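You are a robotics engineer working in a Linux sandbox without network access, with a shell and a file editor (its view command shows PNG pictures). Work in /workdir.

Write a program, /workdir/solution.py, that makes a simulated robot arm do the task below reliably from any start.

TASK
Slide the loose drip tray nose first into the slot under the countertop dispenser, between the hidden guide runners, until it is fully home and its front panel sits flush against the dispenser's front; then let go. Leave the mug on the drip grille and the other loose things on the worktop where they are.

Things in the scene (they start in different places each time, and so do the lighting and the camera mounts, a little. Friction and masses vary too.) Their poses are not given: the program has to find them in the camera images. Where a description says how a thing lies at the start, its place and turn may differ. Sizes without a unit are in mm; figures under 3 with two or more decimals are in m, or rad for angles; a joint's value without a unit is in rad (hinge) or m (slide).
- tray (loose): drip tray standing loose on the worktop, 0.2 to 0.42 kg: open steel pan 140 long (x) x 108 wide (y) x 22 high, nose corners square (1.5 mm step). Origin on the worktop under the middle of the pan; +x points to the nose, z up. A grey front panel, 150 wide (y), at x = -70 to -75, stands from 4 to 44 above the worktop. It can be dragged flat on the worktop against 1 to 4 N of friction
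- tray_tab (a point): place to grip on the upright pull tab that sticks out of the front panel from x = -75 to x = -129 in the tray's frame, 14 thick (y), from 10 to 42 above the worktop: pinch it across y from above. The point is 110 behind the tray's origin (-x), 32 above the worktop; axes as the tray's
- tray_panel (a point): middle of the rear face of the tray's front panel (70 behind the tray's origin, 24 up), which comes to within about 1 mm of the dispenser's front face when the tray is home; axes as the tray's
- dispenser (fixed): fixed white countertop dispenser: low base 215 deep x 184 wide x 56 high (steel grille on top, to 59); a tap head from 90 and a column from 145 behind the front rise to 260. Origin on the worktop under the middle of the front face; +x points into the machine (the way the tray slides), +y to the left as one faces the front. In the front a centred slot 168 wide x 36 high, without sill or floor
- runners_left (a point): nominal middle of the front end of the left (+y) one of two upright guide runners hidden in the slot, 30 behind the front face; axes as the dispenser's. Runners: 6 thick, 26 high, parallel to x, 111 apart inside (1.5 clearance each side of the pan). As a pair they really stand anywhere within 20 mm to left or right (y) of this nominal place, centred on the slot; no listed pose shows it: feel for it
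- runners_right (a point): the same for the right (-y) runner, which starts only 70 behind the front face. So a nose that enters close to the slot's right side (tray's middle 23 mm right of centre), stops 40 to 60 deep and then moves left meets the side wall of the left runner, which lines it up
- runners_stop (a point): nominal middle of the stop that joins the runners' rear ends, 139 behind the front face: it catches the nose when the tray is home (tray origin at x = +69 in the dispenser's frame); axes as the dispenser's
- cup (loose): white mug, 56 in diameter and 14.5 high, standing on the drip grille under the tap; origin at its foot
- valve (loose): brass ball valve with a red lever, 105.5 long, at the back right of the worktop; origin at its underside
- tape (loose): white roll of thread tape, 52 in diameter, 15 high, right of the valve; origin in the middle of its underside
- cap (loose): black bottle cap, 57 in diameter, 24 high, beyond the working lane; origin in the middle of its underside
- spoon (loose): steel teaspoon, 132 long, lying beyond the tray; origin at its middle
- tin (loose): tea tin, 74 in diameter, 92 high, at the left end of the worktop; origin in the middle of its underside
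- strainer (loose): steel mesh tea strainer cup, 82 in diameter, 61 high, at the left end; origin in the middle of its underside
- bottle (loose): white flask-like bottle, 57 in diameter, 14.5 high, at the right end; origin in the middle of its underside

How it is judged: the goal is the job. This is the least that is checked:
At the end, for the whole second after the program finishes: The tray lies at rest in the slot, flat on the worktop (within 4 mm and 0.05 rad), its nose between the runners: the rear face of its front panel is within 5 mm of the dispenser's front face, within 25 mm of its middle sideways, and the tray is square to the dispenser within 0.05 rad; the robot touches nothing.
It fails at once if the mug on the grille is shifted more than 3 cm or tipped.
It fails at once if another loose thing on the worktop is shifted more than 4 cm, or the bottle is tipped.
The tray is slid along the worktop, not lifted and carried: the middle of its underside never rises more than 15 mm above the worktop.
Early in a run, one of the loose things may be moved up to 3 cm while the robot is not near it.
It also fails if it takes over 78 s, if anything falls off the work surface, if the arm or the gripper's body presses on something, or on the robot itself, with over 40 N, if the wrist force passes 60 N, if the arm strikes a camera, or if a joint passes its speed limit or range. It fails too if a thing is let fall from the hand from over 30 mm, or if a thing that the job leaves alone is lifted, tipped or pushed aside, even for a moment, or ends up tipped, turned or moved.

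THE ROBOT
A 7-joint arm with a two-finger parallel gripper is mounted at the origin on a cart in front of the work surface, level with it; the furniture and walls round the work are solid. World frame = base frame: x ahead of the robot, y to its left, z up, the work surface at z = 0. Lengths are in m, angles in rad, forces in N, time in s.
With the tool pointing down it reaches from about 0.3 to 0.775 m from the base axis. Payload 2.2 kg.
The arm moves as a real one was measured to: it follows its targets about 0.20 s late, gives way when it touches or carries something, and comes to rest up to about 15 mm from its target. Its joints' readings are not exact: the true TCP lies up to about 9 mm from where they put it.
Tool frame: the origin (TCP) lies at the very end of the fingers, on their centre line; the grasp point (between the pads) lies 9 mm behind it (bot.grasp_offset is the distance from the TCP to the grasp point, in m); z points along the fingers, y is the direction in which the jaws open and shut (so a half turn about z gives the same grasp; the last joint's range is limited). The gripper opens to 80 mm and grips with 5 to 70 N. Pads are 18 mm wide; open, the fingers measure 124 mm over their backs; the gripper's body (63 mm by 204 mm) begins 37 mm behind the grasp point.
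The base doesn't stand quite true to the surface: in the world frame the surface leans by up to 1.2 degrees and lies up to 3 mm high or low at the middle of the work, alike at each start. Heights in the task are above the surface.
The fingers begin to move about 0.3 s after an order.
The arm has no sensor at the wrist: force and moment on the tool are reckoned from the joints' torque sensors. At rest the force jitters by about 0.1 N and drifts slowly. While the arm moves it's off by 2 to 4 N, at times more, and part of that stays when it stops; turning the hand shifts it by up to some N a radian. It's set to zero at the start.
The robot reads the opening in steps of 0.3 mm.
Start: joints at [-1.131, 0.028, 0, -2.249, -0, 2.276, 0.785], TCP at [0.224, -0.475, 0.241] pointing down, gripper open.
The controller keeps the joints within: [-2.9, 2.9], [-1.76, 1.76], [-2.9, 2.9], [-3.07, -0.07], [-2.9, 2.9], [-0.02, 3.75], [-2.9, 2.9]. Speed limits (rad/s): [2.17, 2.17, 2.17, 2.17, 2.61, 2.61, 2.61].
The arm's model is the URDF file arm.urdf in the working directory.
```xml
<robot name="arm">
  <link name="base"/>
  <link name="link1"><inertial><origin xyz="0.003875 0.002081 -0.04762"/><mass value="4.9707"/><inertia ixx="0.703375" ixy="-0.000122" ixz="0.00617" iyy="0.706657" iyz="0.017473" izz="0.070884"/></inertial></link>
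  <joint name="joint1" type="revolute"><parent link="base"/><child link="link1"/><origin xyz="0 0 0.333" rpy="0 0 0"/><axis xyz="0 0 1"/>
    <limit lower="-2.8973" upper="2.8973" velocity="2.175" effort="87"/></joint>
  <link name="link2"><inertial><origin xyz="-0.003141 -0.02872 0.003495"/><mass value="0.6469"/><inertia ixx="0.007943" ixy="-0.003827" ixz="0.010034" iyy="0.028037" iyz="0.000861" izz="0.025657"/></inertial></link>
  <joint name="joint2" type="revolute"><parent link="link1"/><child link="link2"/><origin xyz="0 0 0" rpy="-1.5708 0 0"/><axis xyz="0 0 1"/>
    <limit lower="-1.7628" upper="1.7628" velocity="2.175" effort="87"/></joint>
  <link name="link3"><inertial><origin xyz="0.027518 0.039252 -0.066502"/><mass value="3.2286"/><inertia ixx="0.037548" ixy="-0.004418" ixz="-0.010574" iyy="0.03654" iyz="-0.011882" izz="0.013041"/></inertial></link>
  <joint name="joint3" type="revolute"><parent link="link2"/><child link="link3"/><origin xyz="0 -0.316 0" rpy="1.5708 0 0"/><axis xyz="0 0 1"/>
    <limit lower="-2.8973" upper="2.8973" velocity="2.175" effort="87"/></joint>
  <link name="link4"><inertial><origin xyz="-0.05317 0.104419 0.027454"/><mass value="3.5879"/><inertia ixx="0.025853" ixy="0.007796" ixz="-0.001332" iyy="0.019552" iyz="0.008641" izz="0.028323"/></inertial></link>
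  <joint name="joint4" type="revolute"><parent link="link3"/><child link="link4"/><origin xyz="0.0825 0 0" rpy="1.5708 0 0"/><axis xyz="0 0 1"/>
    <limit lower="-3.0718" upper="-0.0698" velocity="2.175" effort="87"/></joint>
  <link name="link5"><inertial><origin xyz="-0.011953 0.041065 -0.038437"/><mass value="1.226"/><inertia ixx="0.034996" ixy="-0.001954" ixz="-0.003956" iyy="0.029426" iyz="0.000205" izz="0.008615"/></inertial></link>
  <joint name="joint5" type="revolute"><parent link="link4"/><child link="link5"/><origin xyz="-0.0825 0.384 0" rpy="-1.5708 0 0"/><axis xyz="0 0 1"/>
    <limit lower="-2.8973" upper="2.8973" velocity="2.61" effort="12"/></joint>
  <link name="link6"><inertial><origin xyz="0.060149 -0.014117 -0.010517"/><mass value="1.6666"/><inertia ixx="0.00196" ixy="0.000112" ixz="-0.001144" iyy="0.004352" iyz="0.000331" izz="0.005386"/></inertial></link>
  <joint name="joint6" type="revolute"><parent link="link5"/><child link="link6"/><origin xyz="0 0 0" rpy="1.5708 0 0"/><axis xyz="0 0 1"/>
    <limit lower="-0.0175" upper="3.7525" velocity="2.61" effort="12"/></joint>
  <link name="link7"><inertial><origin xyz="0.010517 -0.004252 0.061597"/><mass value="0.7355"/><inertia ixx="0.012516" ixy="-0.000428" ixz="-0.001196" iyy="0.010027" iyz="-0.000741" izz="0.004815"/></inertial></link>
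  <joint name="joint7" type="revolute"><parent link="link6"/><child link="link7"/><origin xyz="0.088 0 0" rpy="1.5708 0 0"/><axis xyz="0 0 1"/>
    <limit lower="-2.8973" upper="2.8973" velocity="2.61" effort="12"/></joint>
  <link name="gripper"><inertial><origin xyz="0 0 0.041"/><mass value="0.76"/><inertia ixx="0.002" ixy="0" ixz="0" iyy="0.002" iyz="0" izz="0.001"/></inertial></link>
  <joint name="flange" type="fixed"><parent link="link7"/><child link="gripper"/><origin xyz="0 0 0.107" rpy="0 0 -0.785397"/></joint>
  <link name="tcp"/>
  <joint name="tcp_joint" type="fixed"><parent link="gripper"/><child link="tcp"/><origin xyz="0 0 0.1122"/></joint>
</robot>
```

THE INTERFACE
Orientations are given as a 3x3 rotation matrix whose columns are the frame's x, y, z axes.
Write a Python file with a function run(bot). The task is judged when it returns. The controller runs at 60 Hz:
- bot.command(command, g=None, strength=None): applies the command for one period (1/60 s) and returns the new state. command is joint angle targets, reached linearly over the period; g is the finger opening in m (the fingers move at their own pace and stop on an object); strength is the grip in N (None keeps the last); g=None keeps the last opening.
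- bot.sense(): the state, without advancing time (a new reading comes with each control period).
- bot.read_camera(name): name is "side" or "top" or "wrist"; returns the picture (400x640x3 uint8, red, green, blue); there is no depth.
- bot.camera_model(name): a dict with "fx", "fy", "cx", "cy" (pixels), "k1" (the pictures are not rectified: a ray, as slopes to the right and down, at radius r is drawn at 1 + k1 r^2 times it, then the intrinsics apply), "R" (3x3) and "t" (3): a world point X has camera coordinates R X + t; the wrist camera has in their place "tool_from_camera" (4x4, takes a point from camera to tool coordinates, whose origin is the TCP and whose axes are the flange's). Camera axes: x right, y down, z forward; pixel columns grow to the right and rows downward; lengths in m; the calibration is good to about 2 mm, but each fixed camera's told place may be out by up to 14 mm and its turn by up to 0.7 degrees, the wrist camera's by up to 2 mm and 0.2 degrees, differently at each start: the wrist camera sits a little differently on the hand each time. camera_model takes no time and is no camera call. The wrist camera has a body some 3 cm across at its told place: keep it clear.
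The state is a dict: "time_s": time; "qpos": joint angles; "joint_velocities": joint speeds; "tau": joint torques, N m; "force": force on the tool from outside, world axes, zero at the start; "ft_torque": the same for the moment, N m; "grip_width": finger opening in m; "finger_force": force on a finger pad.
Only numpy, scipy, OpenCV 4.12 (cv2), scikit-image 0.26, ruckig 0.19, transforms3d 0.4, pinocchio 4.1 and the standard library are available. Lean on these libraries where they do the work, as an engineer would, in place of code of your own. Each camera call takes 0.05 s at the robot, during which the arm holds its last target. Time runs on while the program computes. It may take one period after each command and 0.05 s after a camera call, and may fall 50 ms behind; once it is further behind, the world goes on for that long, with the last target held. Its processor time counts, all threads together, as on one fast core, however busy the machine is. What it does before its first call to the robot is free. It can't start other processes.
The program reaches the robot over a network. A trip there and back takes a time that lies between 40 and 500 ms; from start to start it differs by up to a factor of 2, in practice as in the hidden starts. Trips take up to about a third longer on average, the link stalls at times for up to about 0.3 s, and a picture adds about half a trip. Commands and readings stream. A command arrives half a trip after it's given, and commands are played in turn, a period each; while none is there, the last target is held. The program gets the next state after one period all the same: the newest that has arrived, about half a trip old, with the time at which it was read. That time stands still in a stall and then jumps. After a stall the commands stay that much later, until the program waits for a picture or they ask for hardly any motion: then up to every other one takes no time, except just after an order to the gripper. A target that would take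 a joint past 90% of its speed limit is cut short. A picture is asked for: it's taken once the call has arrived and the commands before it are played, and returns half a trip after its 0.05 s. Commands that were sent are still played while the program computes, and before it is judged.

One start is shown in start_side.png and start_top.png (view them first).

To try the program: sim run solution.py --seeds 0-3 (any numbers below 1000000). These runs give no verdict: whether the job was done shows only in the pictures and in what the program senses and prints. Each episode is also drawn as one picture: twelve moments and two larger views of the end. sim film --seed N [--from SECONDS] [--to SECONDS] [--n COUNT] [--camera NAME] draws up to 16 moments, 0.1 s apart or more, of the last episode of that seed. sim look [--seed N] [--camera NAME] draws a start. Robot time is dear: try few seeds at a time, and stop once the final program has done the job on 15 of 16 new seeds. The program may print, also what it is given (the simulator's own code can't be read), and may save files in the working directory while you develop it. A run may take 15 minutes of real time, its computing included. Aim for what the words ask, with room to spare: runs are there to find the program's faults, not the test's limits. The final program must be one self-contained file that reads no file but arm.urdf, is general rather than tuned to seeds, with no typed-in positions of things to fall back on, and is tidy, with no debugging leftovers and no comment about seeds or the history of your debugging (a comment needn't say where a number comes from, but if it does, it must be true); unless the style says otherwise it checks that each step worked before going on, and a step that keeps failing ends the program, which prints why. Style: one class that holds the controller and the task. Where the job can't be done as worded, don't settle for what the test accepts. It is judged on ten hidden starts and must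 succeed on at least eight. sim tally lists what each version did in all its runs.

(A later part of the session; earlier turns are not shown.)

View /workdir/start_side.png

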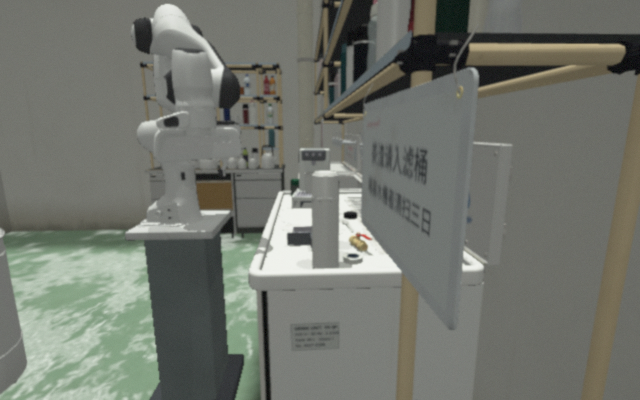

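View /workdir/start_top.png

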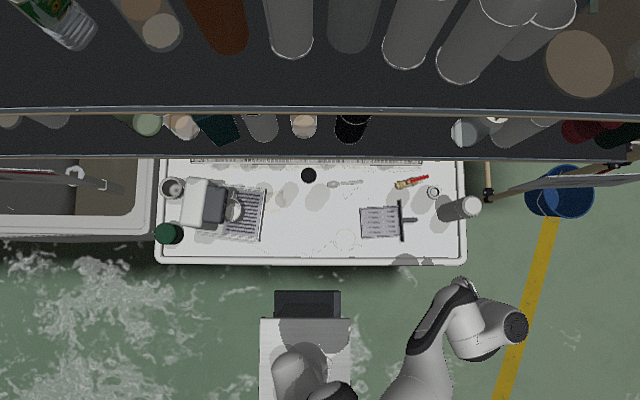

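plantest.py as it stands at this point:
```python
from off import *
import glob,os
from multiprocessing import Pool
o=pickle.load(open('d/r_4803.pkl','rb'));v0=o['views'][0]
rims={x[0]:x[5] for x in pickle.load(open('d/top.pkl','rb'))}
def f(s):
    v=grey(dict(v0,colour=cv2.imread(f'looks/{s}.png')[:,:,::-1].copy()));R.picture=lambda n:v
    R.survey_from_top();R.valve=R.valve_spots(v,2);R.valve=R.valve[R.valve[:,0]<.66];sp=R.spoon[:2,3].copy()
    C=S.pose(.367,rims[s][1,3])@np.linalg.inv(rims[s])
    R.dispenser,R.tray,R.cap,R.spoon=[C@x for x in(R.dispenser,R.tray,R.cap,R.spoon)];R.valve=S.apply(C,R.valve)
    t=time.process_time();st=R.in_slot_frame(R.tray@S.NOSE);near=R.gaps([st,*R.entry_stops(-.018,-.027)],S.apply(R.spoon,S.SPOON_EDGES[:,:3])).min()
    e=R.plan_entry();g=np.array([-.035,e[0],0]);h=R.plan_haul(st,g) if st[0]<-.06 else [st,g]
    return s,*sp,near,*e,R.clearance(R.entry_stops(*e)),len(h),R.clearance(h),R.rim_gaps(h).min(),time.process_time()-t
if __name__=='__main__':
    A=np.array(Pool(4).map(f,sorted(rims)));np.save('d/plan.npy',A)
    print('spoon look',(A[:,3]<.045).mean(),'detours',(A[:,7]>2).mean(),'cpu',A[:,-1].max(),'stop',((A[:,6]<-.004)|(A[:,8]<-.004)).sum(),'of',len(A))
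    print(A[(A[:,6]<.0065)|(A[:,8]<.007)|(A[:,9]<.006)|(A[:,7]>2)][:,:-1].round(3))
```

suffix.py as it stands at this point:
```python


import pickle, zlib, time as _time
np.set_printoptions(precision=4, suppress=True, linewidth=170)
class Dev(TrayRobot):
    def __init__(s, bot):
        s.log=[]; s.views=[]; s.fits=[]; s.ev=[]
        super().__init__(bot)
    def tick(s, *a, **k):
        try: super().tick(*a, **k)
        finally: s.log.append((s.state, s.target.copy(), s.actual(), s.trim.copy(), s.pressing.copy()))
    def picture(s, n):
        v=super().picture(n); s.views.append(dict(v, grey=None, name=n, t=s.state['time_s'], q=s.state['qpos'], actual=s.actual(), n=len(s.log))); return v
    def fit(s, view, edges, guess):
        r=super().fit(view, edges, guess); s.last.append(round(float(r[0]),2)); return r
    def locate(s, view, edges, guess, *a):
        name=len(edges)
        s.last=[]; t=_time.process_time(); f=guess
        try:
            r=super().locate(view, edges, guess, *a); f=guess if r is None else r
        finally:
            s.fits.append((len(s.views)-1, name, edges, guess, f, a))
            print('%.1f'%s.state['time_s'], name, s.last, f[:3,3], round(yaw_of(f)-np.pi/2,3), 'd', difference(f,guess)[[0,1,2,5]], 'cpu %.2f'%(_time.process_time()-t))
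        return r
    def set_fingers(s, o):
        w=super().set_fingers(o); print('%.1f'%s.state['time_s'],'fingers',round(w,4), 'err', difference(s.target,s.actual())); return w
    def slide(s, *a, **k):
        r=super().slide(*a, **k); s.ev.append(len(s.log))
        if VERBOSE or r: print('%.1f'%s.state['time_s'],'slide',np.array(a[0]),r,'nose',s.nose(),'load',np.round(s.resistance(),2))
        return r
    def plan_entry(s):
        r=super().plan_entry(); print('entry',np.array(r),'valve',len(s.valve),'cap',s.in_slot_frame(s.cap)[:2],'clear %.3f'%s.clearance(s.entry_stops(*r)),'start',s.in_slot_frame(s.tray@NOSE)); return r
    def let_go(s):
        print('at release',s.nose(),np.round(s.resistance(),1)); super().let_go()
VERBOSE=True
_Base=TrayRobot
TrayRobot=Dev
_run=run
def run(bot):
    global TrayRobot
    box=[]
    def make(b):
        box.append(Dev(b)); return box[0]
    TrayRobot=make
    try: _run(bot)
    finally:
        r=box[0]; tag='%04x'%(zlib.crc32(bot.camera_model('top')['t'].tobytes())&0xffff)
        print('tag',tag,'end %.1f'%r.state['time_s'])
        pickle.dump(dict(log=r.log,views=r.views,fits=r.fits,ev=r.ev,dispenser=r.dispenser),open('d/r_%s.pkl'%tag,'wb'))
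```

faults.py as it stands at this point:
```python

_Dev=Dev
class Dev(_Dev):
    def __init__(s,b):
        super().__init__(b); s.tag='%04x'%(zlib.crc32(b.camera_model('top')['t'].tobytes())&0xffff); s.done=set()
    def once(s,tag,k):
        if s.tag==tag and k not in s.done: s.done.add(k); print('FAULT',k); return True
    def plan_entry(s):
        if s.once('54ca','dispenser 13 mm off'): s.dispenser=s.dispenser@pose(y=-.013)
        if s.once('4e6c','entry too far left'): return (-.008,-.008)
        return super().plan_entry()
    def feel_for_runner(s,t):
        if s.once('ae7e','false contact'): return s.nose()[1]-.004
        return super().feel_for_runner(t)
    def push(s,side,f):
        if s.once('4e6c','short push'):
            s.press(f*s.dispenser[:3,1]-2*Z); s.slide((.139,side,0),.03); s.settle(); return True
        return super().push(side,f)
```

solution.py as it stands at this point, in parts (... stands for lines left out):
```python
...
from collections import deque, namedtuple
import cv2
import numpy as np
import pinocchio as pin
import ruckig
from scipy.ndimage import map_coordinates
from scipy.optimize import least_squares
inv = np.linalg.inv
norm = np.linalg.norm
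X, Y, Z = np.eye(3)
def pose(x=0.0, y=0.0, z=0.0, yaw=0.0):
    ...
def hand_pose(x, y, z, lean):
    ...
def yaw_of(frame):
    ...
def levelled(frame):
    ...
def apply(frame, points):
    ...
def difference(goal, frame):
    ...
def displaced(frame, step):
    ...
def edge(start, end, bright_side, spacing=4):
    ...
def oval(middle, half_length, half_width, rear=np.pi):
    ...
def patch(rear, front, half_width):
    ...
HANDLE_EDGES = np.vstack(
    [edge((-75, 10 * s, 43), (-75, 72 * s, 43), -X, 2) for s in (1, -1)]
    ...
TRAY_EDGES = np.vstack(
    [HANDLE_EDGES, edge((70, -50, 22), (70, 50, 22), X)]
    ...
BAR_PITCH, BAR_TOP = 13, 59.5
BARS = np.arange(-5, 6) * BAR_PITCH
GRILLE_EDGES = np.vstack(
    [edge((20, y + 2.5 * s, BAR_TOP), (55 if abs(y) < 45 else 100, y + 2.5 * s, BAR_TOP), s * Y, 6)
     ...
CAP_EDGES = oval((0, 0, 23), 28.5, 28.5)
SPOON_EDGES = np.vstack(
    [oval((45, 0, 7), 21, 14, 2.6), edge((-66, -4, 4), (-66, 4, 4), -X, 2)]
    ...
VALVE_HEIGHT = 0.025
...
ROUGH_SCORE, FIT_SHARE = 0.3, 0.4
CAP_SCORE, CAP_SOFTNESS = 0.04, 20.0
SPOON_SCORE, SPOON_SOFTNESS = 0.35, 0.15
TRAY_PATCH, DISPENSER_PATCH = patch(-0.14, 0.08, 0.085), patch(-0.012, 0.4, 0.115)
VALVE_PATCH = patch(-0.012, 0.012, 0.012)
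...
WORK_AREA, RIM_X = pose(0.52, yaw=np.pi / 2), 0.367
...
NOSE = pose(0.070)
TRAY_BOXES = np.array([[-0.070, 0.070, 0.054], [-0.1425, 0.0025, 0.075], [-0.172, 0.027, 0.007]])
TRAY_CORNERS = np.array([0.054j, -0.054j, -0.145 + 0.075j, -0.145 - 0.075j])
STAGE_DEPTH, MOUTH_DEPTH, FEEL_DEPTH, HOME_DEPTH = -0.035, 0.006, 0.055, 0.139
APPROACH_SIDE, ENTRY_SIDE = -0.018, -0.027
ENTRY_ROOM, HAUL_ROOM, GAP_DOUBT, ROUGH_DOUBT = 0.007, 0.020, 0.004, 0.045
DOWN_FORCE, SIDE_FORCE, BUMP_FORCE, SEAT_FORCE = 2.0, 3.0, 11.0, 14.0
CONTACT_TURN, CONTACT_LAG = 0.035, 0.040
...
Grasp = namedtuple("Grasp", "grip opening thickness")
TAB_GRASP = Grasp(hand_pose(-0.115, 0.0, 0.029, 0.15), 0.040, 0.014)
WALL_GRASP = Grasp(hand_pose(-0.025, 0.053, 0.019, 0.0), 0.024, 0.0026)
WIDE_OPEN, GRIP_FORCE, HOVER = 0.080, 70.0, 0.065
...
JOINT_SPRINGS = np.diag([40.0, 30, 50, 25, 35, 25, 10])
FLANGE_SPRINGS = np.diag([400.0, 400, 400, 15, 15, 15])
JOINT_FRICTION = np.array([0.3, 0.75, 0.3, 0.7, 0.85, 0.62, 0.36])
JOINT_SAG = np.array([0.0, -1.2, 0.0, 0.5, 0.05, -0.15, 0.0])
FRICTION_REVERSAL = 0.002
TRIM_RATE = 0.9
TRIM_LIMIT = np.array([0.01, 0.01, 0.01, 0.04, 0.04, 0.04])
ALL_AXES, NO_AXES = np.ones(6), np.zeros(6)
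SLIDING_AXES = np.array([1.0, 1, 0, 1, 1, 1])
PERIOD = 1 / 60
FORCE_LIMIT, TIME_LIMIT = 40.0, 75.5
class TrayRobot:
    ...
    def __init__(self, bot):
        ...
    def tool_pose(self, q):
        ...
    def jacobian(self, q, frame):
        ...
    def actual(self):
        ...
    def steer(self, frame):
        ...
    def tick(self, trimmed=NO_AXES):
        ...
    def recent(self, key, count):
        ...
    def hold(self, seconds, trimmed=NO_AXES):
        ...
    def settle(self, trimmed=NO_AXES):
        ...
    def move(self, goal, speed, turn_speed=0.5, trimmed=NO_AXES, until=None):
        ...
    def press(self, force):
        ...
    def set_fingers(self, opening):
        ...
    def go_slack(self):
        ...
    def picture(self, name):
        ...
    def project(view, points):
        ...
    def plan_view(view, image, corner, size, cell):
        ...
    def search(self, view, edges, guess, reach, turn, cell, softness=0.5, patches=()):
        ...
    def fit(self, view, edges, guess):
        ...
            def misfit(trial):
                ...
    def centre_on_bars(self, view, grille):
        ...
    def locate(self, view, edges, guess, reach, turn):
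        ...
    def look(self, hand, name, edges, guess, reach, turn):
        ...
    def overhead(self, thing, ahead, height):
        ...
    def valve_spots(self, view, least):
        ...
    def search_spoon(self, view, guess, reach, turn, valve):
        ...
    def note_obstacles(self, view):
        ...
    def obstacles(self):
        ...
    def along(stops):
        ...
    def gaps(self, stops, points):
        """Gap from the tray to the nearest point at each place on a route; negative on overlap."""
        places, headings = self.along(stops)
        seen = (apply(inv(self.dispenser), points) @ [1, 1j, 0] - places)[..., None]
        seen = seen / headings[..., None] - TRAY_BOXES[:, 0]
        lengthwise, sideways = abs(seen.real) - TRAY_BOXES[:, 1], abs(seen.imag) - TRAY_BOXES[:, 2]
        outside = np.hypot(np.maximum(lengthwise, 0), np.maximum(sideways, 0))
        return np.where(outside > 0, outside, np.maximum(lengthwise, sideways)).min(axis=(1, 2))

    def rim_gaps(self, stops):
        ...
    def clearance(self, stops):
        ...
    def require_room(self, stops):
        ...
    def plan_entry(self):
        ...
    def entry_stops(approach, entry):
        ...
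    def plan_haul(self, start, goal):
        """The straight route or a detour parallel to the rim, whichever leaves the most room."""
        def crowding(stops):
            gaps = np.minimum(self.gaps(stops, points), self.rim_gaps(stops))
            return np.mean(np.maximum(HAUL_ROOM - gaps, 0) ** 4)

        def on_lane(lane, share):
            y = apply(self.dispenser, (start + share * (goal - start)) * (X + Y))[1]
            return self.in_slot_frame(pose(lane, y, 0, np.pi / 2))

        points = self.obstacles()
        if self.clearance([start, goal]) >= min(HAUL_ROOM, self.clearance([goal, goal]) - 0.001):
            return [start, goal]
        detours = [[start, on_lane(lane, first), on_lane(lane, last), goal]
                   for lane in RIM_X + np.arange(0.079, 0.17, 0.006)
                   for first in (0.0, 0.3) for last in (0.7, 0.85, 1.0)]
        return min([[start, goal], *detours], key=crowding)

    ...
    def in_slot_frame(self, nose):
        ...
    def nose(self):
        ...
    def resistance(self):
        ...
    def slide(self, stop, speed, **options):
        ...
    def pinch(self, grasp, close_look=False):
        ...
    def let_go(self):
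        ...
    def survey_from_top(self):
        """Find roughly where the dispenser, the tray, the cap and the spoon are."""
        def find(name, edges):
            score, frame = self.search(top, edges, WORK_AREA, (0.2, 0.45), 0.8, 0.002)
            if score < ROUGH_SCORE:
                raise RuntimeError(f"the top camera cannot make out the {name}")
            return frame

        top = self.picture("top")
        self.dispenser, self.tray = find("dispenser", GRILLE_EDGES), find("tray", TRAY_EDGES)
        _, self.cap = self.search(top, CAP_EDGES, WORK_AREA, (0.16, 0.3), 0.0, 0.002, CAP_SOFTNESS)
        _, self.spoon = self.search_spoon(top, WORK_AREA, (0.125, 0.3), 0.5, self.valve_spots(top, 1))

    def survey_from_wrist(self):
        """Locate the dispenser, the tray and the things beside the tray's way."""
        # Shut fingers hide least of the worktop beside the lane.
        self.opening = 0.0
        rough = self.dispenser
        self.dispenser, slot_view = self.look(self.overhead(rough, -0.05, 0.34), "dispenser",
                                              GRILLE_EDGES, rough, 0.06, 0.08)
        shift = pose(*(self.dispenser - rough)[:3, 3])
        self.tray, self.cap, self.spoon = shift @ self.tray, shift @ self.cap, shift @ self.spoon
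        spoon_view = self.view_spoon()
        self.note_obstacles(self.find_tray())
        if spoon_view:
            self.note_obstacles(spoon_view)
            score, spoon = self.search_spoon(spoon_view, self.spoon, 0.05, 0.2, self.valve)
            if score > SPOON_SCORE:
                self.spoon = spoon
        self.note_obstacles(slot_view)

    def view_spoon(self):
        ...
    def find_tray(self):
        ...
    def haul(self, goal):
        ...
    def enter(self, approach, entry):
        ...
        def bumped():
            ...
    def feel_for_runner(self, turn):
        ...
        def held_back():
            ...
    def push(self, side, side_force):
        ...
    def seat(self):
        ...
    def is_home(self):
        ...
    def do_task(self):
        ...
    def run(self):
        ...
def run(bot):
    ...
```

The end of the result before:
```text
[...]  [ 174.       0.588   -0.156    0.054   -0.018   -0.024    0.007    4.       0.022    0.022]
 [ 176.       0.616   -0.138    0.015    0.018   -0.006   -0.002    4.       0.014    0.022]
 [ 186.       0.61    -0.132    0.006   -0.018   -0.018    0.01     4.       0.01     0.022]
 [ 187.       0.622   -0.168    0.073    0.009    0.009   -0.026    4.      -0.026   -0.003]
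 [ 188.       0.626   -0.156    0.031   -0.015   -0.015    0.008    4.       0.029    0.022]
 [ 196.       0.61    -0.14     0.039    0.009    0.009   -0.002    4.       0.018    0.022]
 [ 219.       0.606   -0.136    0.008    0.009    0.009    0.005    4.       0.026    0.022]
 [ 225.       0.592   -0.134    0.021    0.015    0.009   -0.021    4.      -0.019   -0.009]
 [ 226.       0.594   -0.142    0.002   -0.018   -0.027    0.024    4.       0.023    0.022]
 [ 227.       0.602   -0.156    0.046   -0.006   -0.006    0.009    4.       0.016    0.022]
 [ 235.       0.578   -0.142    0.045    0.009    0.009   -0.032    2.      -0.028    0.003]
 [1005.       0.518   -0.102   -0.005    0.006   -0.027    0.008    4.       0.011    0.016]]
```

```bash
cd /workdir && python3 - <<'E'
s=open('solution.py').read()
def rep(a,b):
    global s
    assert s.count(a)==1,(a,s.count(a)); s=s.replace(a,b)
rep("np.where(outside > 0, outside, np.maximum(lengthwise, sideways))","np.where(outside > 0, outside, sideways)")
rep('''        detours = [[start, on_lane(lane, first), on_lane(lane, last), goal]
                   for lane in RIM_X + np.arange(0.079, 0.17, 0.006)
                   for first in (0.0, 0.3) for last in (0.7, 0.85, 1.0)]
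''','''        # A detour sets off straight, so that the tab does not swing into things beside it.
        set_off = start + 0.15 * (goal - start)
        detours = [[start, set_off, on_lane(lane, first), on_lane(lane, last), goal]
                   for lane in RIM_X + np.arange(0.079, 0.17, 0.006)
                   for first in (0.22, 0.4) for last in (0.7, 0.85, 1.0)]
''')
rep('''        _, self.spoon = self.search_spoon(top, WORK_AREA, (0.125, 0.3), 0.5, self.valve_spots(top, 1))
''','''        valve = self.valve_spots(top, 1)
        _, self.spoon = self.search_spoon(top, WORK_AREA, (0.125, 0.3), 0.5, valve)
''')
rep("if spoon_view:","if spoon_view is not None:")
open('solution.py','w').write(s)
s=open('suffix.py').read()
rep("    def let_go(s):","""    def search_spoon(s,*a):
        r=super().search_spoon(*a); print('spoon %.2f'%r[0],r[1][:2,3],round(yaw_of(r[1])-np.pi/2,2)); s.fits.append((len(s.views)-1-(len(s.views)>1),'s',SPOON_EDGES,a[1],r[1],())); return r
    def plan_haul(s,a,b):
        r=super().plan_haul(a,b); print('haul',np.array(r).round(3).tolist(),'clear %.3f rim %.3f'%(s.clearance(r),s.rim_gaps(r).min())); return r
    def let_go(s):""")
open('suffix.py','w').write(s)
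E
OMP_NUM_THREADS=1 OPENBLAS_NUM_THREADS=1 python3 plantest.py | awk 'NR==1 || /-0\.0[0-9]+ +[25]\./ || /1005/'; cat solution.py suffix.py > dev.py; sim run dev.py --seeds 1004,1005,56,226; sim tally | tail -2
```

```text
spoon look 0.5080645161290323 detours 0.16532258064516128 cpu 0.2562997779999989 stop 13 of 248
 [  56.       0.484   -0.038   -0.075    0.009    0.009   -0.062    5.      -0.043    0.004]
 [  62.       0.602   -0.13     0.002   -0.      -0.      -0.053    5.      -0.054    0.004]
 [  86.       0.636   -0.162    0.036    0.003    0.003   -0.073    2.      -0.054    0.034]
 [ 115.       0.482   -0.042   -0.069    0.009    0.009   -0.033    5.      -0.027    0.004]
 [ 130.       0.642   -0.14     0.047    0.009    0.009   -0.018    5.       0.002    0.016]
 [ 153.       0.596   -0.116    0.026    0.009    0.009   -0.031    5.      -0.031    0.004]
 [ 158.       0.596   -0.114    0.046    0.009    0.009   -0.019    5.       0.002    0.016]
 [ 176.       0.616   -0.138    0.015    0.015    0.009   -0.006    5.       0.012    0.022]
 [ 187.       0.622   -0.168    0.073    0.009    0.009   -0.045    5.      -0.026   -0.003]
 [ 196.       0.61    -0.14     0.039    0.009    0.009   -0.003    5.       0.018    0.022]
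 [ 225.       0.592   -0.134    0.021    0.009    0.009   -0.044    5.      -0.023   -0.003]
 [ 235.       0.578   -0.142    0.045    0.009    0.009   -0.032    5.      -0.032    0.002]
 [1005.       0.518   -0.102   -0.018    0.006   -0.027    0.008    5.       0.011    0.016]]
seed 1004: ran (53.82 s, 2.33 s of it while the program computed)
  peaks (forces smoothed over 0.04 s; joint_speed as a share of its limit): {'wrist_N': 19.56, 'joint_speed': 0.4}
  printed:
    spoon 0.44 [ 0.616 -0.172] -0.08
    5.0 351 [0.81, 1.0, 0.81, 1.0] [0.4891 0.0874 0.0011] -0.17 d [-0.0029  0.0094  0.0011 -0.0097] cpu 0.47
    7.9 213 [0.85, 0.88, 0.9] [ 0.4501 -0.2131  0.0044] 0.198 d [-0.017  -0.0144  0.0034  0.0379] cpu 1.00
    entry [-0.018 -0.027] valve 33 cap [-0.069 -0.16 ] clear 0.032 start [-0.2374  0.0128  0.3676]
    haul [[-0.237, 0.013, 0.368], [-0.035, -0.018, 0.0]] clear 0.053 rim 0.016
    14.1 fingers 0.0024 err [-0.0015  0.0003 -0.0015  0.0014  0.0006 -0.0022]
    17.1 slide [-0.035 -0.018  0.   ] False nose [-0.0552 -0.0142  0.0408] load 2.14
    at release [-0.0353 -0.0165  0.0032] -0.1
    19.7 fingers 0.024 err [ 0.0005  0.0003 -0.0003 -0.0021 -0.0004  0.0026]
    22.9 213 [0.8, 0.86, 0.86] [ 0.4883 -0.016   0.0038] -0.171 d [ 0.0005  0.0032  0.0011 -0.0041] cpu 0.33
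    27.5 fingers 0.0137 err [-0.0017  0.0004 -0.0013  0.0006  0.002  -0.0018]
    28.4 slide [-0.032 -0.018  0.   ] False nose [-0.0322 -0.018   0.0026] load -1.09
    30.2 slide [ 0.006 -0.018  0.   ] False nose [-0.0025 -0.0214 -0.0013] load 1.08
    31.4 slide [ 0.022 -0.027  0.   ] False nose [ 0.0148 -0.0234 -0.0004] load 0.65
    33.0 slide [ 0.055 -0.027  0.   ] False nose [ 0.0461 -0.027  -0.0015] load 0.94
    39.6 slide [0.055 0.07  0.   ] True nose [ 0.0528  0.0182 -0.0352] load -2.23
    40.6 slide [0.055  0.0182 0.    ] False nose [ 0.053   0.0192 -0.0292] load -1.71
    45.6 slide [0.179  0.0182 0.    ] False nose [0.1456 0.0185 0.0064] load 12.99
    at release [0.1455 0.0184 0.0057] 15.2
    48.8 fingers 0.0401 err [ 0.0028  0.0004 -0.001   0.0006  0.0018 -0.0131]
    51.9 124 [0.93, 0.93, 0.94] [0.486  0.1598 0.0025] -0.161 d [ 0.0018 -0.005   0.0019  0.0032] cpu 0.23
    51.9 351 [0.99, 0.99, 0.99, 0.99] [0.4894 0.0895 0.0034] -0.168 d [0.0003 0.0021 0.0023 0.0013] cpu 0.28
    Panel gap 1.2 mm, side 15.7 mm, yaw 0.008 rad
    tag 8d1b end 51.9
seed 1005: ran (61.53 s, 2.38 s of it while the program computed)
  peaks (forces smoothed over 0.04 s; joint_speed as a share of its limit): {'wrist_N': 18.43, 'joint_speed': 0.42}
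  printed:
    spoon 0.77 [ 0.55  -0.114] 0.08
    5.2 351 [0.99, 0.99, 0.83, 0.99] [0.5031 0.1422 0.0019] -0.108 d [0.0211 0.0122 0.0019 0.0123] cpu 0.47
    11.0 213 [0.93, 0.92, 0.92] [ 0.5246 -0.2912  0.0005] 0.344 d [ 0.0054  0.0066 -0.0014  0.0241] cpu 0.90
    spoon 0.84 [ 0.5691 -0.1058] 0.08
    entry [ 0.012 -0.021] valve 50 cap [-0.1295 -0.1327] clear 0.009 start [-0.3657 -0.0373  0.4518]
    haul [[-0.366, -0.037, 0.452], [-0.316, -0.03, 0.384], [-0.297, 0.013, 0.108], [-0.038, 0.041, 0.108], [-0.035, 0.012, 0.0]] clear 0.009 rim 0.016
    17.4 fingers 0.0027 err [-0.0011  0.0007 -0.0014  0.0027  0.0004 -0.0026]
    18.8 slide [-0.3161 -0.0299  0.384 ] False nose [-0.3441 -0.0362  0.4243] load 2.0
    20.2 slide [-0.2972  0.0133  0.1077] False nose [-0.3062 -0.0046  0.2112] load 1.2
    23.4 slide [-0.0382  0.0413  0.1077] False nose [-0.062   0.0393  0.1038] load 1.24
    24.3 slide [-0.035  0.012  0.   ] False nose [-0.0401  0.0334  0.0656] load 1.45
    at release [-0.037   0.014   0.0025] 1.6
    27.0 fingers 0.024 err [-0.0009 -0.0006  0.0002 -0.0003  0.0075 -0.0049]
    30.3 213 [0.49, 0.69, 0.8] [0.4801 0.04   0.0038] -0.106 d [ 0.0023  0.0027  0.004  -0.0009] cpu 0.29
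    35.0 fingers 0.0137 err [-0.0015  0.0001 -0.0016  0.0002  0.0013 -0.0008]
    35.6 slide [-0.0341  0.012   0.    ] False nose [-0.0342  0.0107  0.0031] load 0.67
    37.5 slide [0.006 0.012 0.   ] False nose [-0.004   0.0089 -0.0018] load 3.24
    39.3 slide [ 0.022 -0.021  0.   ] False nose [ 0.0177 -0.0088  0.0041] load 3.9
    41.0 slide [ 0.055 -0.021  0.   ] False nose [ 0.0466 -0.0189 -0.0002] load 2.74
    47.4 slide [0.055 0.07  0.   ] True nose [ 0.0527  0.0229 -0.0354] load 1.76
    48.3 slide [0.055  0.0229 0.    ] False nose [ 0.0522  0.0246 -0.0401] load 5.25
    53.2 slide [0.179  0.0229 0.    ] True nose [0.1447 0.0236 0.0067] load 14.26
    at release [0.1447 0.0234 0.0053] 19.6
    56.5 fingers 0.0401 err [ 0.0043  0.0002 -0.0001 -0.0001 -0.0023 -0.0112]
    59.8 124 [0.8, 0.8, 0.8] [0.4907 0.2144 0.0028] -0.101 d [ 0.0024 -0.0045  0.002   0.0008] cpu 0.17
    59.8 351 [0.99, 0.99, 0.99, 0.99] [0.504  0.144  0.0032] -0.107 d [0.0008 0.0018 0.0012 0.0011] cpu 0.21
    Panel gap 1.4 mm, side 21.1 mm, yaw 0.005 rad
    tag 1c04 end 59.8
seed 56: ran (13.97 s, 1.55 s of it while the program computed)
  peaks (forces smoothed over 0.04 s; joint_speed as a share of its limit): {'wrist_N': 1.25, 'joint_speed': 0.4}
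  printed:
    spoon 0.63 [ 0.524 -0.068] 0.0
    5.3 351 [1.0, 1.0, 0.83, 1.0] [ 0.4981  0.0879 -0.0006] -0.089 d [-0.0019  0.0059 -0.0006 -0.0087] cpu 0.35
    10.8 213 [0.75, 0.86, 0.85] [ 0.5087 -0.2557 -0.0026] 0.153 d [-0.0174  0.0184 -0.002  -0.0074] cpu 0.89
    spoon 0.68 [ 0.5241 -0.0641] 0.08
    entry [0.009 0.009] valve 27 cap [-0.0902 -0.1707] clear -0.048 start [-0.2733 -0.0242  0.2413]
    Stopped: the tray cannot pass without pushing another thing aside
    tag a717 end 10.8
seed 226: ran (58.16 s, 2.42 s of it while the program computed)
  peaks (forces smoothed over 0.04 s; joint_speed as a share of its limit): {'wrist_N': 18.03, 'joint_speed': 0.4}
  printed:
    spoon 0.65 [ 0.64  -0.138] 0.12
    5.6 351 [1.0, 1.0, 1.0, 1.0] [ 0.5157  0.1425 -0.0013] -0.063 d [-0.0203  0.0105 -0.0013  0.0173] cpu 0.47
    11.2 213 [0.95, 0.96, 0.96] [ 0.4989 -0.2364 -0.0024] 0.006 d [-0.0228 -0.0189 -0.0011  0.0057] cpu 0.86
    spoon 0.79 [ 0.6277 -0.1455] 0.17
    entry [-0.018 -0.027] valve 72 cap [-0.1652 -0.1617] clear 0.040 start [-0.3093 -0.0022  0.0685]
    haul [[-0.309, -0.002, 0.068], [-0.268, -0.005, 0.058], [-0.252, 0.036, 0.063], [-0.121, 0.044, 0.063], [-0.035, -0.018, 0.0]] clear 0.035 rim 0.022
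    17.6 fingers 0.0027 err [-0.0023  0.0006 -0.0028  0.003   0.0036 -0.002 ]
    18.9 slide [-0.2682 -0.0046  0.0582] False nose [-0.2994 -0.0065  0.0596] load 4.78
    19.9 slide [-0.2516  0.0359  0.0627] False nose [-0.2642  0.0059  0.0546] load 2.59
    21.8 slide [-0.1209  0.0442  0.0627] False nose [-0.1513  0.0431  0.0666] load 4.57
    23.4 slide [-0.035 -0.018  0.   ] False nose [-0.0596  0.0045  0.0211] load 2.69
    at release [-0.0356 -0.0164  0.0036] 2.8
    26.1 fingers 0.024 err [-0.0015 -0.0001 -0.     -0.0002  0.0064 -0.001 ]
    29.8 213 [0.6, 0.78, 0.86] [0.5278 0.0414 0.0015] -0.064 d [ 0.0022  0.0053  0.0042 -0.0049] cpu 0.36
    34.4 fingers 0.0137 err [-0.0014  0.0001 -0.0015  0.0002  0.0018 -0.0015]
    35.1 slide [-0.0301 -0.018   0.    ] False nose [-0.0302 -0.0197  0.0013] load -0.91
    36.9 slide [ 0.006 -0.018  0.   ] False nose [-0.0056 -0.0223 -0.0028] load 2.77
    38.1 slide [ 0.022 -0.027  0.   ] False nose [ 0.0118 -0.0217 -0.0019] load 2.52
    39.8 slide [ 0.055 -0.027  0.   ] False nose [ 0.044  -0.0252 -0.0016] load 2.39
    43.9 slide [0.055 0.07  0.   ] True nose [ 0.0527 -0.0109 -0.0354] load -0.89
    44.8 slide [ 0.055  -0.0109  0.    ] False nose [ 0.0525 -0.0113 -0.0414] load 0.8
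    49.8 slide [ 0.179  -0.0109  0.    ] True nose [ 0.1443 -0.0116  0.0021] load 14.03
    at release [ 0.1443 -0.0117  0.0012] 17.6
    53.0 fingers 0.0401 err [ 0.0045  0.0008  0.0002  0.001  -0.0023 -0.0127]
    56.4 124 [0.99, 0.99, 0.99] [0.5331 0.2124 0.0008] -0.057 d [ 0.001  -0.0035  0.0026  0.0046] cpu 0.19
    56.4 351 [1.0, 1.0, 1.0, 1.0] [0.5153 0.1444 0.0009] -0.06 d [-0.0004  0.0019  0.0022  0.0024] cpu 0.27
    Panel gap 1.1 mm, side -13.5 mm, yaw 0.003 rad
    tag 2b3c end 56.4
seed 56 drawn, picture: /workdir/pics/film_31_56.png
seed 226 drawn, picture: /workdir/pics/film_31_226.png
seed 1004 drawn, picture: /workdir/pics/film_31_1004.png
seed 1005 drawn, picture: /workdir/pics/film_31_1005.png
4 run
version 10, dev.py: 4 runs, on seeds 56,226,1004-1005; peak wrist force 20 N, highest fall 0 mm, largest shift of a thing to be left alone 0 mm
The program as it stands hasn't run.
```

```bash
cd /workdir && sed -n 1,145p solution.py; sed -n '/# Keeping clear/,/def haul/p' solution.py; python3 - <<'E'
import ast,re
s=open('solution.py').read()
for n in set(re.findall(r'\b[A-Z][A-Z_]{2,}\b',s))|set(re.findall(r'def (\w+)',s)):
    if len(re.findall(r'\b'+n+r'\b',s))<2: print('once:',n)
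E
sed -i "s/if s.once('4e6c','entry too far left')/if False/" faults.py; cat solution.py suffix.py faults.py > dev.py; sim run dev.py --seeds 38 | tail -16
```

```text
"""Slide the drip tray into the dispenser's slot, between its hidden runners.

The top camera finds things roughly and the wrist camera fits edge models to them.
A tray that stands far out is first hauled up to the dispenser by its side wall,
because the hand may have no room between the tab and the tall bottle. It is then
pinched by the tab, entered on the right of the slot, moved left until it meets the
left runner, and pushed home along that runner. Its route keeps clear of the cap,
the valve and the spoon; if one of them blocks the way, the program stops.
"""
from collections import deque, namedtuple

import cv2
import numpy as np
import pinocchio as pin
import ruckig
from scipy.ndimage import map_coordinates
from scipy.optimize import least_squares

inv = np.linalg.inv
norm = np.linalg.norm
X, Y, Z = np.eye(3)


def pose(x=0.0, y=0.0, z=0.0, yaw=0.0):
    """Level frame as a 4x4 matrix."""
    return pin.SE3(pin.exp3(Z * yaw), np.array([x, y, z], float)).homogeneous


def hand_pose(x, y, z, lean):
    """Hand pointing down, camera side towards +x, wrist leaning back by `lean`."""
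    frame = pose(x, y, z)
    frame[:3, :3] = pin.rpy.rpyToMatrix(np.pi, -lean, 0.0)
    return frame


def yaw_of(frame):
    return np.arctan2(frame[1, 0], frame[0, 0])


def levelled(frame):
    return pose(*frame[:3, 3], yaw_of(frame))


def apply(frame, points):
    return points @ frame[:3, :3].T + frame[:3, 3]


def difference(goal, frame):
    """Shift and rotation vector, in world axes, that take `frame` to `goal`."""
    return np.r_[goal[:3, 3] - frame[:3, 3], pin.log3(goal[:3, :3] @ frame[:3, :3].T)]


def displaced(frame, step):
    """The inverse of `difference`."""
    return pin.SE3(pin.exp3(step[3:]) @ frame[:3, :3], frame[:3, 3] + step[:3]).homogeneous


def edge(start, end, bright_side, spacing=4):
    """Edge given in mm, as rows of a point in m and the direction of its brighter side."""
    count = max(2, round(norm(np.subtract(end, start)) / spacing))
    return np.c_[np.linspace(start, end, count) / 1000, np.tile(bright_side, (count, 1))]


def oval(middle, half_length, half_width, rear=np.pi):
    """Edge of a dark oval, in the form of `edge`, up to the angle `rear` on either side of +x."""
    turn = np.linspace(-rear, rear, 44)
    outward = np.c_[np.cos(turn), np.sin(turn), 0 * turn]
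    return np.c_[(middle + outward * [half_length, half_width, 0]) / 1000, outward]


def patch(rear, front, half_width):
    """Corners of a rectangle on the worktop."""
    return np.array([[rear, -half_width, 0], [front, -half_width, 0],
                     [front, half_width, 0], [rear, half_width, 0]])


# Edges seen from above, each set in its own thing's frame. The mug hides the rear
# part of the grille's middle bars.
HANDLE_EDGES = np.vstack(
    [edge((-75, 10 * s, 43), (-75, 72 * s, 43), -X, 2) for s in (1, -1)]
    + [edge((-73.5, 75 * s, 43), (-71.5, 75 * s, 43), s * Y, 0.4) for s in (1, -1)]
    + [edge((-124, 7 * s, 40), (-78, 7 * s, 40), s * Y, 2) for s in (1, -1)]
    + [edge((-128.5, -3, 40), (-128.5, 3, 40), -X, 1)])
TRAY_EDGES = np.vstack(
    [HANDLE_EDGES, edge((70, -50, 22), (70, 50, 22), X)]
    + [edge((-62, 54 * s, 22), (66, 54 * s, 22), s * Y) for s in (1, -1)])
BAR_PITCH, BAR_TOP = 13, 59.5
BARS = np.arange(-5, 6) * BAR_PITCH
GRILLE_EDGES = np.vstack(
    [edge((20, y + 2.5 * s, BAR_TOP), (55 if abs(y) < 45 else 100, y + 2.5 * s, BAR_TOP), s * Y, 6)
     for y in BARS for s in (1, -1)]
    + [edge((17, y - 1, BAR_TOP), (17, y + 1, BAR_TOP), -X, 0.7) for y in BARS]
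    + [edge((6, -77, 58), (6, 77, 58), -X)]
    + [edge((9, 80 * s, 59), (100, 80 * s, 59), s * Y, 2) for s in (1, -1)])
CAP_EDGES = oval((0, 0, 23), 28.5, 28.5)
SPOON_EDGES = np.vstack(
    [oval((45, 0, 7), 21, 14, 2.6), edge((-66, -4, 4), (-66, 4, 4), -X, 2)]
    + [edge((-63, 7 * s, 4), (18, 3.5 * s, 7), s * Y, 3) for s in (1, -1)])
VALVE_HEIGHT = 0.025

# Matching. The cap is told from round shadows by its contrast, hence its high softness.
# The spoon is faint, so the patches that other things cover are left out of its search.
ROUGH_SCORE, FIT_SHARE = 0.3, 0.4
CAP_SCORE, CAP_SOFTNESS = 0.04, 20.0
SPOON_SCORE, SPOON_SOFTNESS = 0.35, 0.15
TRAY_PATCH, DISPENSER_PATCH = patch(-0.14, 0.08, 0.085), patch(-0.012, 0.4, 0.115)
VALVE_PATCH = patch(-0.012, 0.012, 0.012)

# The worktop: the middle of the area that is searched, and its raised front rim.
WORK_AREA, RIM_X = pose(0.52, yaw=np.pi / 2), 0.367

# The tray is steered by the middle of its nose, whose x and y in the dispenser's
# frame are called depth and side; a stop on a route is (depth, side, yaw).
# Boxes: middle, half length and half width of the pan, the panel and the tab.
NOSE = pose(0.070)
TRAY_BOXES = np.array([[-0.070, 0.070, 0.054], [-0.1425, 0.0025, 0.075], [-0.172, 0.027, 0.007]])
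TRAY_CORNERS = np.array([0.054j, -0.054j, -0.145 + 0.075j, -0.145 - 0.075j])
STAGE_DEPTH, MOUTH_DEPTH, FEEL_DEPTH, HOME_DEPTH = -0.035, 0.006, 0.055, 0.139
APPROACH_SIDE, ENTRY_SIDE = -0.018, -0.027
ENTRY_ROOM, HAUL_ROOM, GAP_DOUBT, ROUGH_DOUBT = 0.007, 0.020, 0.004, 0.045
DOWN_FORCE, SIDE_FORCE, BUMP_FORCE, SEAT_FORCE = 2.0, 3.0, 11.0, 14.0
CONTACT_TURN, CONTACT_LAG = 0.035, 0.040

# Grasps: pose of the point between the pads in the tray's frame, opening beforehand and
# thickness held. The lean on the tab keeps the wrist camera clear of the mug when the tray
# is home. On the wall, the outer finger stays close in behind the panel, clear of the rim.
Grasp = namedtuple("Grasp", "grip opening thickness")
TAB_GRASP = Grasp(hand_pose(-0.115, 0.0, 0.029, 0.15), 0.040, 0.014)
WALL_GRASP = Grasp(hand_pose(-0.025, 0.053, 0.019, 0.0), 0.024, 0.0026)
WIDE_OPEN, GRIP_FORCE, HOVER = 0.080, 70.0, 0.065

# The arm as springs in the joints and at the flange, with dry friction and sag.
JOINT_SPRINGS = np.diag([40.0, 30, 50, 25, 35, 25, 10])
FLANGE_SPRINGS = np.diag([400.0, 400, 400, 15, 15, 15])
JOINT_FRICTION = np.array([0.3, 0.75, 0.3, 0.7, 0.85, 0.62, 0.36])
JOINT_SAG = np.array([0.0, -1.2, 0.0, 0.5, 0.05, -0.15, 0.0])
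FRICTION_REVERSAL = 0.002
TRIM_RATE = 0.9
TRIM_LIMIT = np.array([0.01, 0.01, 0.01, 0.04, 0.04, 0.04])
ALL_AXES, NO_AXES = np.ones(6), np.zeros(6)
SLIDING_AXES = np.array([1.0, 1, 0, 1, 1, 1])
PERIOD = 1 / 60
FORCE_LIMIT, TIME_LIMIT = 40.0, 75.5


    # Keeping clear of the other things

    def valve_spots(self, view, least):
        """Places that show the valve's brass or red in blobs at least `least` pixels across."""
        hue, saturation, value = cv2.split(cv2.cvtColor(view["colour"], cv2.COLOR_RGB2HSV))
        warm = ((hue < 35) | (hue > 170)) & (saturation > 110) & (value > 40)
        warm = cv2.morphologyEx(warm.astype(np.float32), cv2.MORPH_OPEN, np.ones((least, least)))
        warm = np.pad(warm[1:-1, 1:-1], 1)  # `plan_view` repeats the border outwards
        corner, cell = np.array([RIM_X, -0.48, VALVE_HEIGHT]), 0.006
        rows, columns = np.nonzero(self.plan_view(view, warm, corner, (56, 130), cell) > 0.5)
        return corner + cell * np.c_[columns, rows, 0 * rows]

    def search_spoon(self, view, guess, reach, turn, valve):
        patches = [apply(self.tray, TRAY_PATCH), apply(self.dispenser, DISPENSER_PATCH),
                   *(valve[:, None] + VALVE_PATCH)]
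        return self.search(view, SPOON_EDGES, guess, reach, turn, 0.002, SPOON_SOFTNESS, patches)

    def note_obstacles(self, view):
        """Update the cap's place from a wrist picture, and add what it shows of the valve."""
        score, cap = self.search(view, CAP_EDGES, self.cap, 0.06, 0.0, 0.001, CAP_SOFTNESS)
        if score > CAP_SCORE:
            self.cap = cap
        self.valve = np.vstack([self.valve, self.valve_spots(view, 7)])

    def obstacles(self):
        """Points on the cap, the valve and the spoon."""
        return np.vstack([apply(self.cap, CAP_EDGES[:, :3]), self.valve,
                          apply(self.spoon, SPOON_EDGES[::2, :3])])

    @staticmethod
    def along(stops):
        """Places, as depth + i side, and headings, as unit numbers, along a route of stops."""
        depth, side, yaw = np.vstack([np.linspace(a, b, 24) for a, b in zip(stops, stops[1:])]).T
        return (depth + 1j * side)[:, None], np.exp(1j * yaw)[:, None]

    def gaps(self, stops, points):
        """Gap from the tray to the nearest point at each place on a route; negative on overlap."""
        places, headings = self.along(stops)
        seen = (apply(inv(self.dispenser), points) @ [1, 1j, 0] - places)[..., None]
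        seen = seen / headings[..., None] - TRAY_BOXES[:, 0]
        lengthwise, sideways = abs(seen.real) - TRAY_BOXES[:, 1], abs(seen.imag) - TRAY_BOXES[:, 2]
        outside = np.hypot(np.maximum(lengthwise, 0), np.maximum(sideways, 0))
        return np.where(outside > 0, outside, sideways).min(axis=(1, 2))

    def rim_gaps(self, stops):
        places, headings = self.along(stops)
        corners = (places + headings * TRAY_CORNERS) * np.exp(1j * yaw_of(self.dispenser))
        return corners.real.min(axis=1) + self.dispenser[0, 3] - RIM_X

    def clearance(self, stops):
        return self.gaps(stops, self.obstacles()).min()

    def require_room(self, stops):
        if self.clearance(stops) < -GAP_DOUBT:
            raise RuntimeError("the tray cannot pass without pushing another thing aside")

    def plan_entry(self):
        """Sides for the approach and for the entry, as far right as the other things allow."""
        choices = [(approach, entry) for entry in np.arange(ENTRY_SIDE, 0.012, 0.003)
                   for approach in np.arange(max(entry, APPROACH_SIDE), 0.02, 0.006)]
        return max(choices, key=lambda c: min(self.clearance(self.entry_stops(*c)), ENTRY_ROOM))

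    @staticmethod
    def entry_stops(approach, entry):
        return [(STAGE_DEPTH, approach, 0), (MOUTH_DEPTH, approach, 0), (0.022, entry, 0),
                (FEEL_DEPTH, entry, 0)]

    def plan_haul(self, start, goal):
        """The straight route or a detour parallel to the rim, whichever leaves the most room."""
        def crowding(stops):
            gaps = np.minimum(self.gaps(stops, points), self.rim_gaps(stops))
            return np.mean(np.maximum(HAUL_ROOM - gaps, 0) ** 4)

        def on_lane(lane, share):
            y = apply(self.dispenser, (start + share * (goal - start)) * (X + Y))[1]
            return self.in_slot_frame(pose(lane, y, 0, np.pi / 2))

        points = self.obstacles()
        if self.clearance([start, goal]) >= min(HAUL_ROOM, self.clearance([goal, goal]) - 0.001):
            return [start, goal]
        # A detour sets off straight, so that the tab does not swing into things beside it.
        set_off = start + 0.15 * (goal - start)
        detours = [[start, set_off, on_lane(lane, first), on_lane(lane, last), goal]
                   for lane in RIM_X + np.arange(0.079, 0.17, 0.006)
                   for first in (0.22, 0.4) for last in (0.7, 0.85, 1.0)]
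        return min([[start, goal], *detours], key=crowding)

    # Handling the tray

    def in_slot_frame(self, nose):
        """Depth, side and yaw of a pose of the tray's nose."""
        frame = inv(self.dispenser) @ nose
        return np.array([frame[0, 3], frame[1, 3], yaw_of(frame)])

    def nose(self):
        return self.in_slot_frame(self.actual())

    def resistance(self):
        """Force against pushing the tray in, counted from before the grasp."""
        return (self.unloaded_force - self.recent("force", 8)) @ self.dispenser[:3, 0]

    def slide(self, stop, speed, **options):
        """Slide the held tray to a stop, following the worktop's slope."""
        depth, side, yaw = stop
        start = (inv(self.dispenser) @ self.tray @ NOSE)[:3, 3]
        height = start[2] * np.clip(depth / min(start[0], -0.1), 0, 1)
        return self.move(self.dispenser @ pose(depth, side, height, yaw), speed, 0.35, **options)

    def pinch(self, grasp, close_look=False):
        """Take hold of the tray, and steer it by its nose from then on."""
        self.grasp, grip = grasp, grasp.grip
        for attempt in range(2):
            if attempt and not close_look:
                self.find_tray()
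            self.opening = grasp.opening
            hover = self.tray @ pose(z=HOVER) @ grip
            if close_look:
                self.tray, _ = self.look(hover, "tray", TRAY_EDGES, self.tray, 0.035, 0.06)
            else:
                self.move(hover, 0.25, 1.0)
            self.move(self.tray @ pose(z=0.035) @ grip, 0.1)
            self.move(self.tray @ grip, 0.03, trimmed=ALL_AXES)
            self.settle(ALL_AXES)
            self.unloaded_force = self.recent("force", 10)
            if abs(self.set_fingers(0.0) - grasp.thickness) < 0.0018:
                # The pads centre and square the tray; along and about them it stays as it was.
                held = inv(self.tray) @ self.actual()
                pitch = pin.log3(held[:3, :3] @ grip[:3, :3].T) * Y
                held = displaced(grip, np.r_[(held - grip)[:3, 3] * (X + Z), pitch])
                self.steer(self.pads @ inv(held) @ NOSE)
                self.press(-DOWN_FORCE * Z)
                return
            self.set_fingers(grasp.opening)
            self.move(hover, 0.15)
        raise RuntimeError("the fingers keep missing the tray")

    def let_go(self):
        """Take the load off the arm, open the fingers and lift the hand clear."""
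        if self.state["grip_width"] < 0.0005:
            raise RuntimeError("the tray slipped out of the fingers")
        self.tray = levelled(self.actual() @ inv(NOSE))
        self.move(self.actual(), 0.08)
        self.press(np.zeros(3))
        if self.set_fingers(self.grasp.opening) < self.grasp.opening - 0.005:
            raise RuntimeError("the fingers do not open")
        self.steer(self.pads)
        self.move(self.target @ pose(z=-HOVER), 0.15)

    # Task

    def survey_from_top(self):
        """Find roughly where the dispenser, the tray, the cap and the spoon are."""
        def find(name, edges):
            score, frame = self.search(top, edges, WORK_AREA, (0.2, 0.45), 0.8, 0.002)
            if score < ROUGH_SCORE:
                raise RuntimeError(f"the top camera cannot make out the {name}")
            return frame

        top = self.picture("top")
        self.dispenser, self.tray = find("dispenser", GRILLE_EDGES), find("tray", TRAY_EDGES)
        _, self.cap = self.search(top, CAP_EDGES, WORK_AREA, (0.16, 0.3), 0.0, 0.002, CAP_SOFTNESS)
        valve = self.valve_spots(top, 1)
        _, self.spoon = self.search_spoon(top, WORK_AREA, (0.125, 0.3), 0.5, valve)

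    def survey_from_wrist(self):
        """Locate the dispenser, the tray and the things beside the tray's way."""
        # Shut fingers hide least of the worktop beside the lane.
        self.opening = 0.0
        rough = self.dispenser
        self.dispenser, slot_view = self.look(self.overhead(rough, -0.05, 0.34), "dispenser",
                                              GRILLE_EDGES, rough, 0.06, 0.08)
        shift = pose(*(self.dispenser - rough)[:3, 3])
        self.tray, self.cap, self.spoon = shift @ self.tray, shift @ self.cap, shift @ self.spoon
        spoon_view = self.view_spoon()
        self.note_obstacles(self.find_tray())
        if spoon_view is not None:
            self.note_obstacles(spoon_view)
            score, spoon = self.search_spoon(spoon_view, self.spoon, 0.05, 0.2, self.valve)
            if score > SPOON_SCORE:
                self.spoon = spoon
        self.note_obstacles(slot_view)

    def view_spoon(self):
        """A wrist picture of the spoon if it may be in the tray's way, otherwise None."""
        route = [self.in_slot_frame(self.tray @ NOSE), *self.entry_stops(APPROACH_SIDE, ENTRY_SIDE)]
        if self.gaps(route, apply(self.spoon, SPOON_EDGES[:, :3])).min() > ROUGH_DOUBT:
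            return None
        depth = min(self.in_slot_frame(self.spoon)[0], -0.05)
        self.move(self.overhead(self.dispenser, depth, 0.36), 0.3)
        self.settle()
        return self.picture("wrist")

    def find_tray(self):
        """Locate the tray from above the bottle's height, and return the picture."""
        self.opening = WIDE_OPEN
        self.tray, view = self.look(self.overhead(self.tray, -0.02, 0.36), "tray",
                                    TRAY_EDGES, self.tray, 0.065, 0.25)
        return view

    def haul(self, goal):
once: INTER_LINEAR
once: LOCAL_WORLD_ALIGNED
once: TM_CCORR
once: MORPH_OPEN
once: BORDER_REPLICATE
once: __init__
    30.8 slide [ 0.139  -0.0137  0.    ] False nose [ 0.1313 -0.0137  0.0104] load 4.11
    at release [ 0.1353 -0.0138  0.0111] 4.9
    33.2 fingers 0.0401 err [ 0.0003 -0.0002 -0.0005 -0.0009  0.0004 -0.0046]
    36.2 124 [0.96, 0.9, 0.92] [0.5214 0.0389 0.0051] -0.107 d [ 0.0009 -0.0032  0.0028 -0.0057] cpu 0.21
    36.2 351 [0.99, 0.99, 0.99, 0.99] [ 0.4988 -0.0191  0.0029] -0.109 d [0.0001 0.0021 0.0006 0.003 ] cpu 0.26
    Panel gap 9.9 mm, side -16.0 mm, yaw 0.002 rad
    41.6 fingers 0.0137 err [-0.0014  0.0002 -0.0017  0.0001  0.0017 -0.0013]
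    44.2 slide [ 0.179  -0.0173  0.    ] True nose [ 0.1409 -0.0203 -0.0029] load 14.21
    at release [ 0.1409 -0.0206 -0.0044] 17.5
    47.4 fingers 0.0401 err [ 0.0026  0.0005 -0.0004  0.0021  0.0023 -0.0172]
    50.4 124 [0.95, 0.95, 0.95] [0.5251 0.048  0.005 ] -0.103 d [-0.0015 -0.0012  0.0024  0.0105] cpu 0.18
    50.4 351 [0.99, 0.99, 0.99, 0.99] [ 0.499  -0.0186  0.0027] -0.109 d [ 0.0002  0.0004 -0.0002  0.0002] cpu 0.22
    Panel gap 0.9 mm, side -18.3 mm, yaw 0.006 rad
    tag 4e6c end 50.4
seed 38 drawn, picture: /workdir/pics/film_32_38.png
1 run
```

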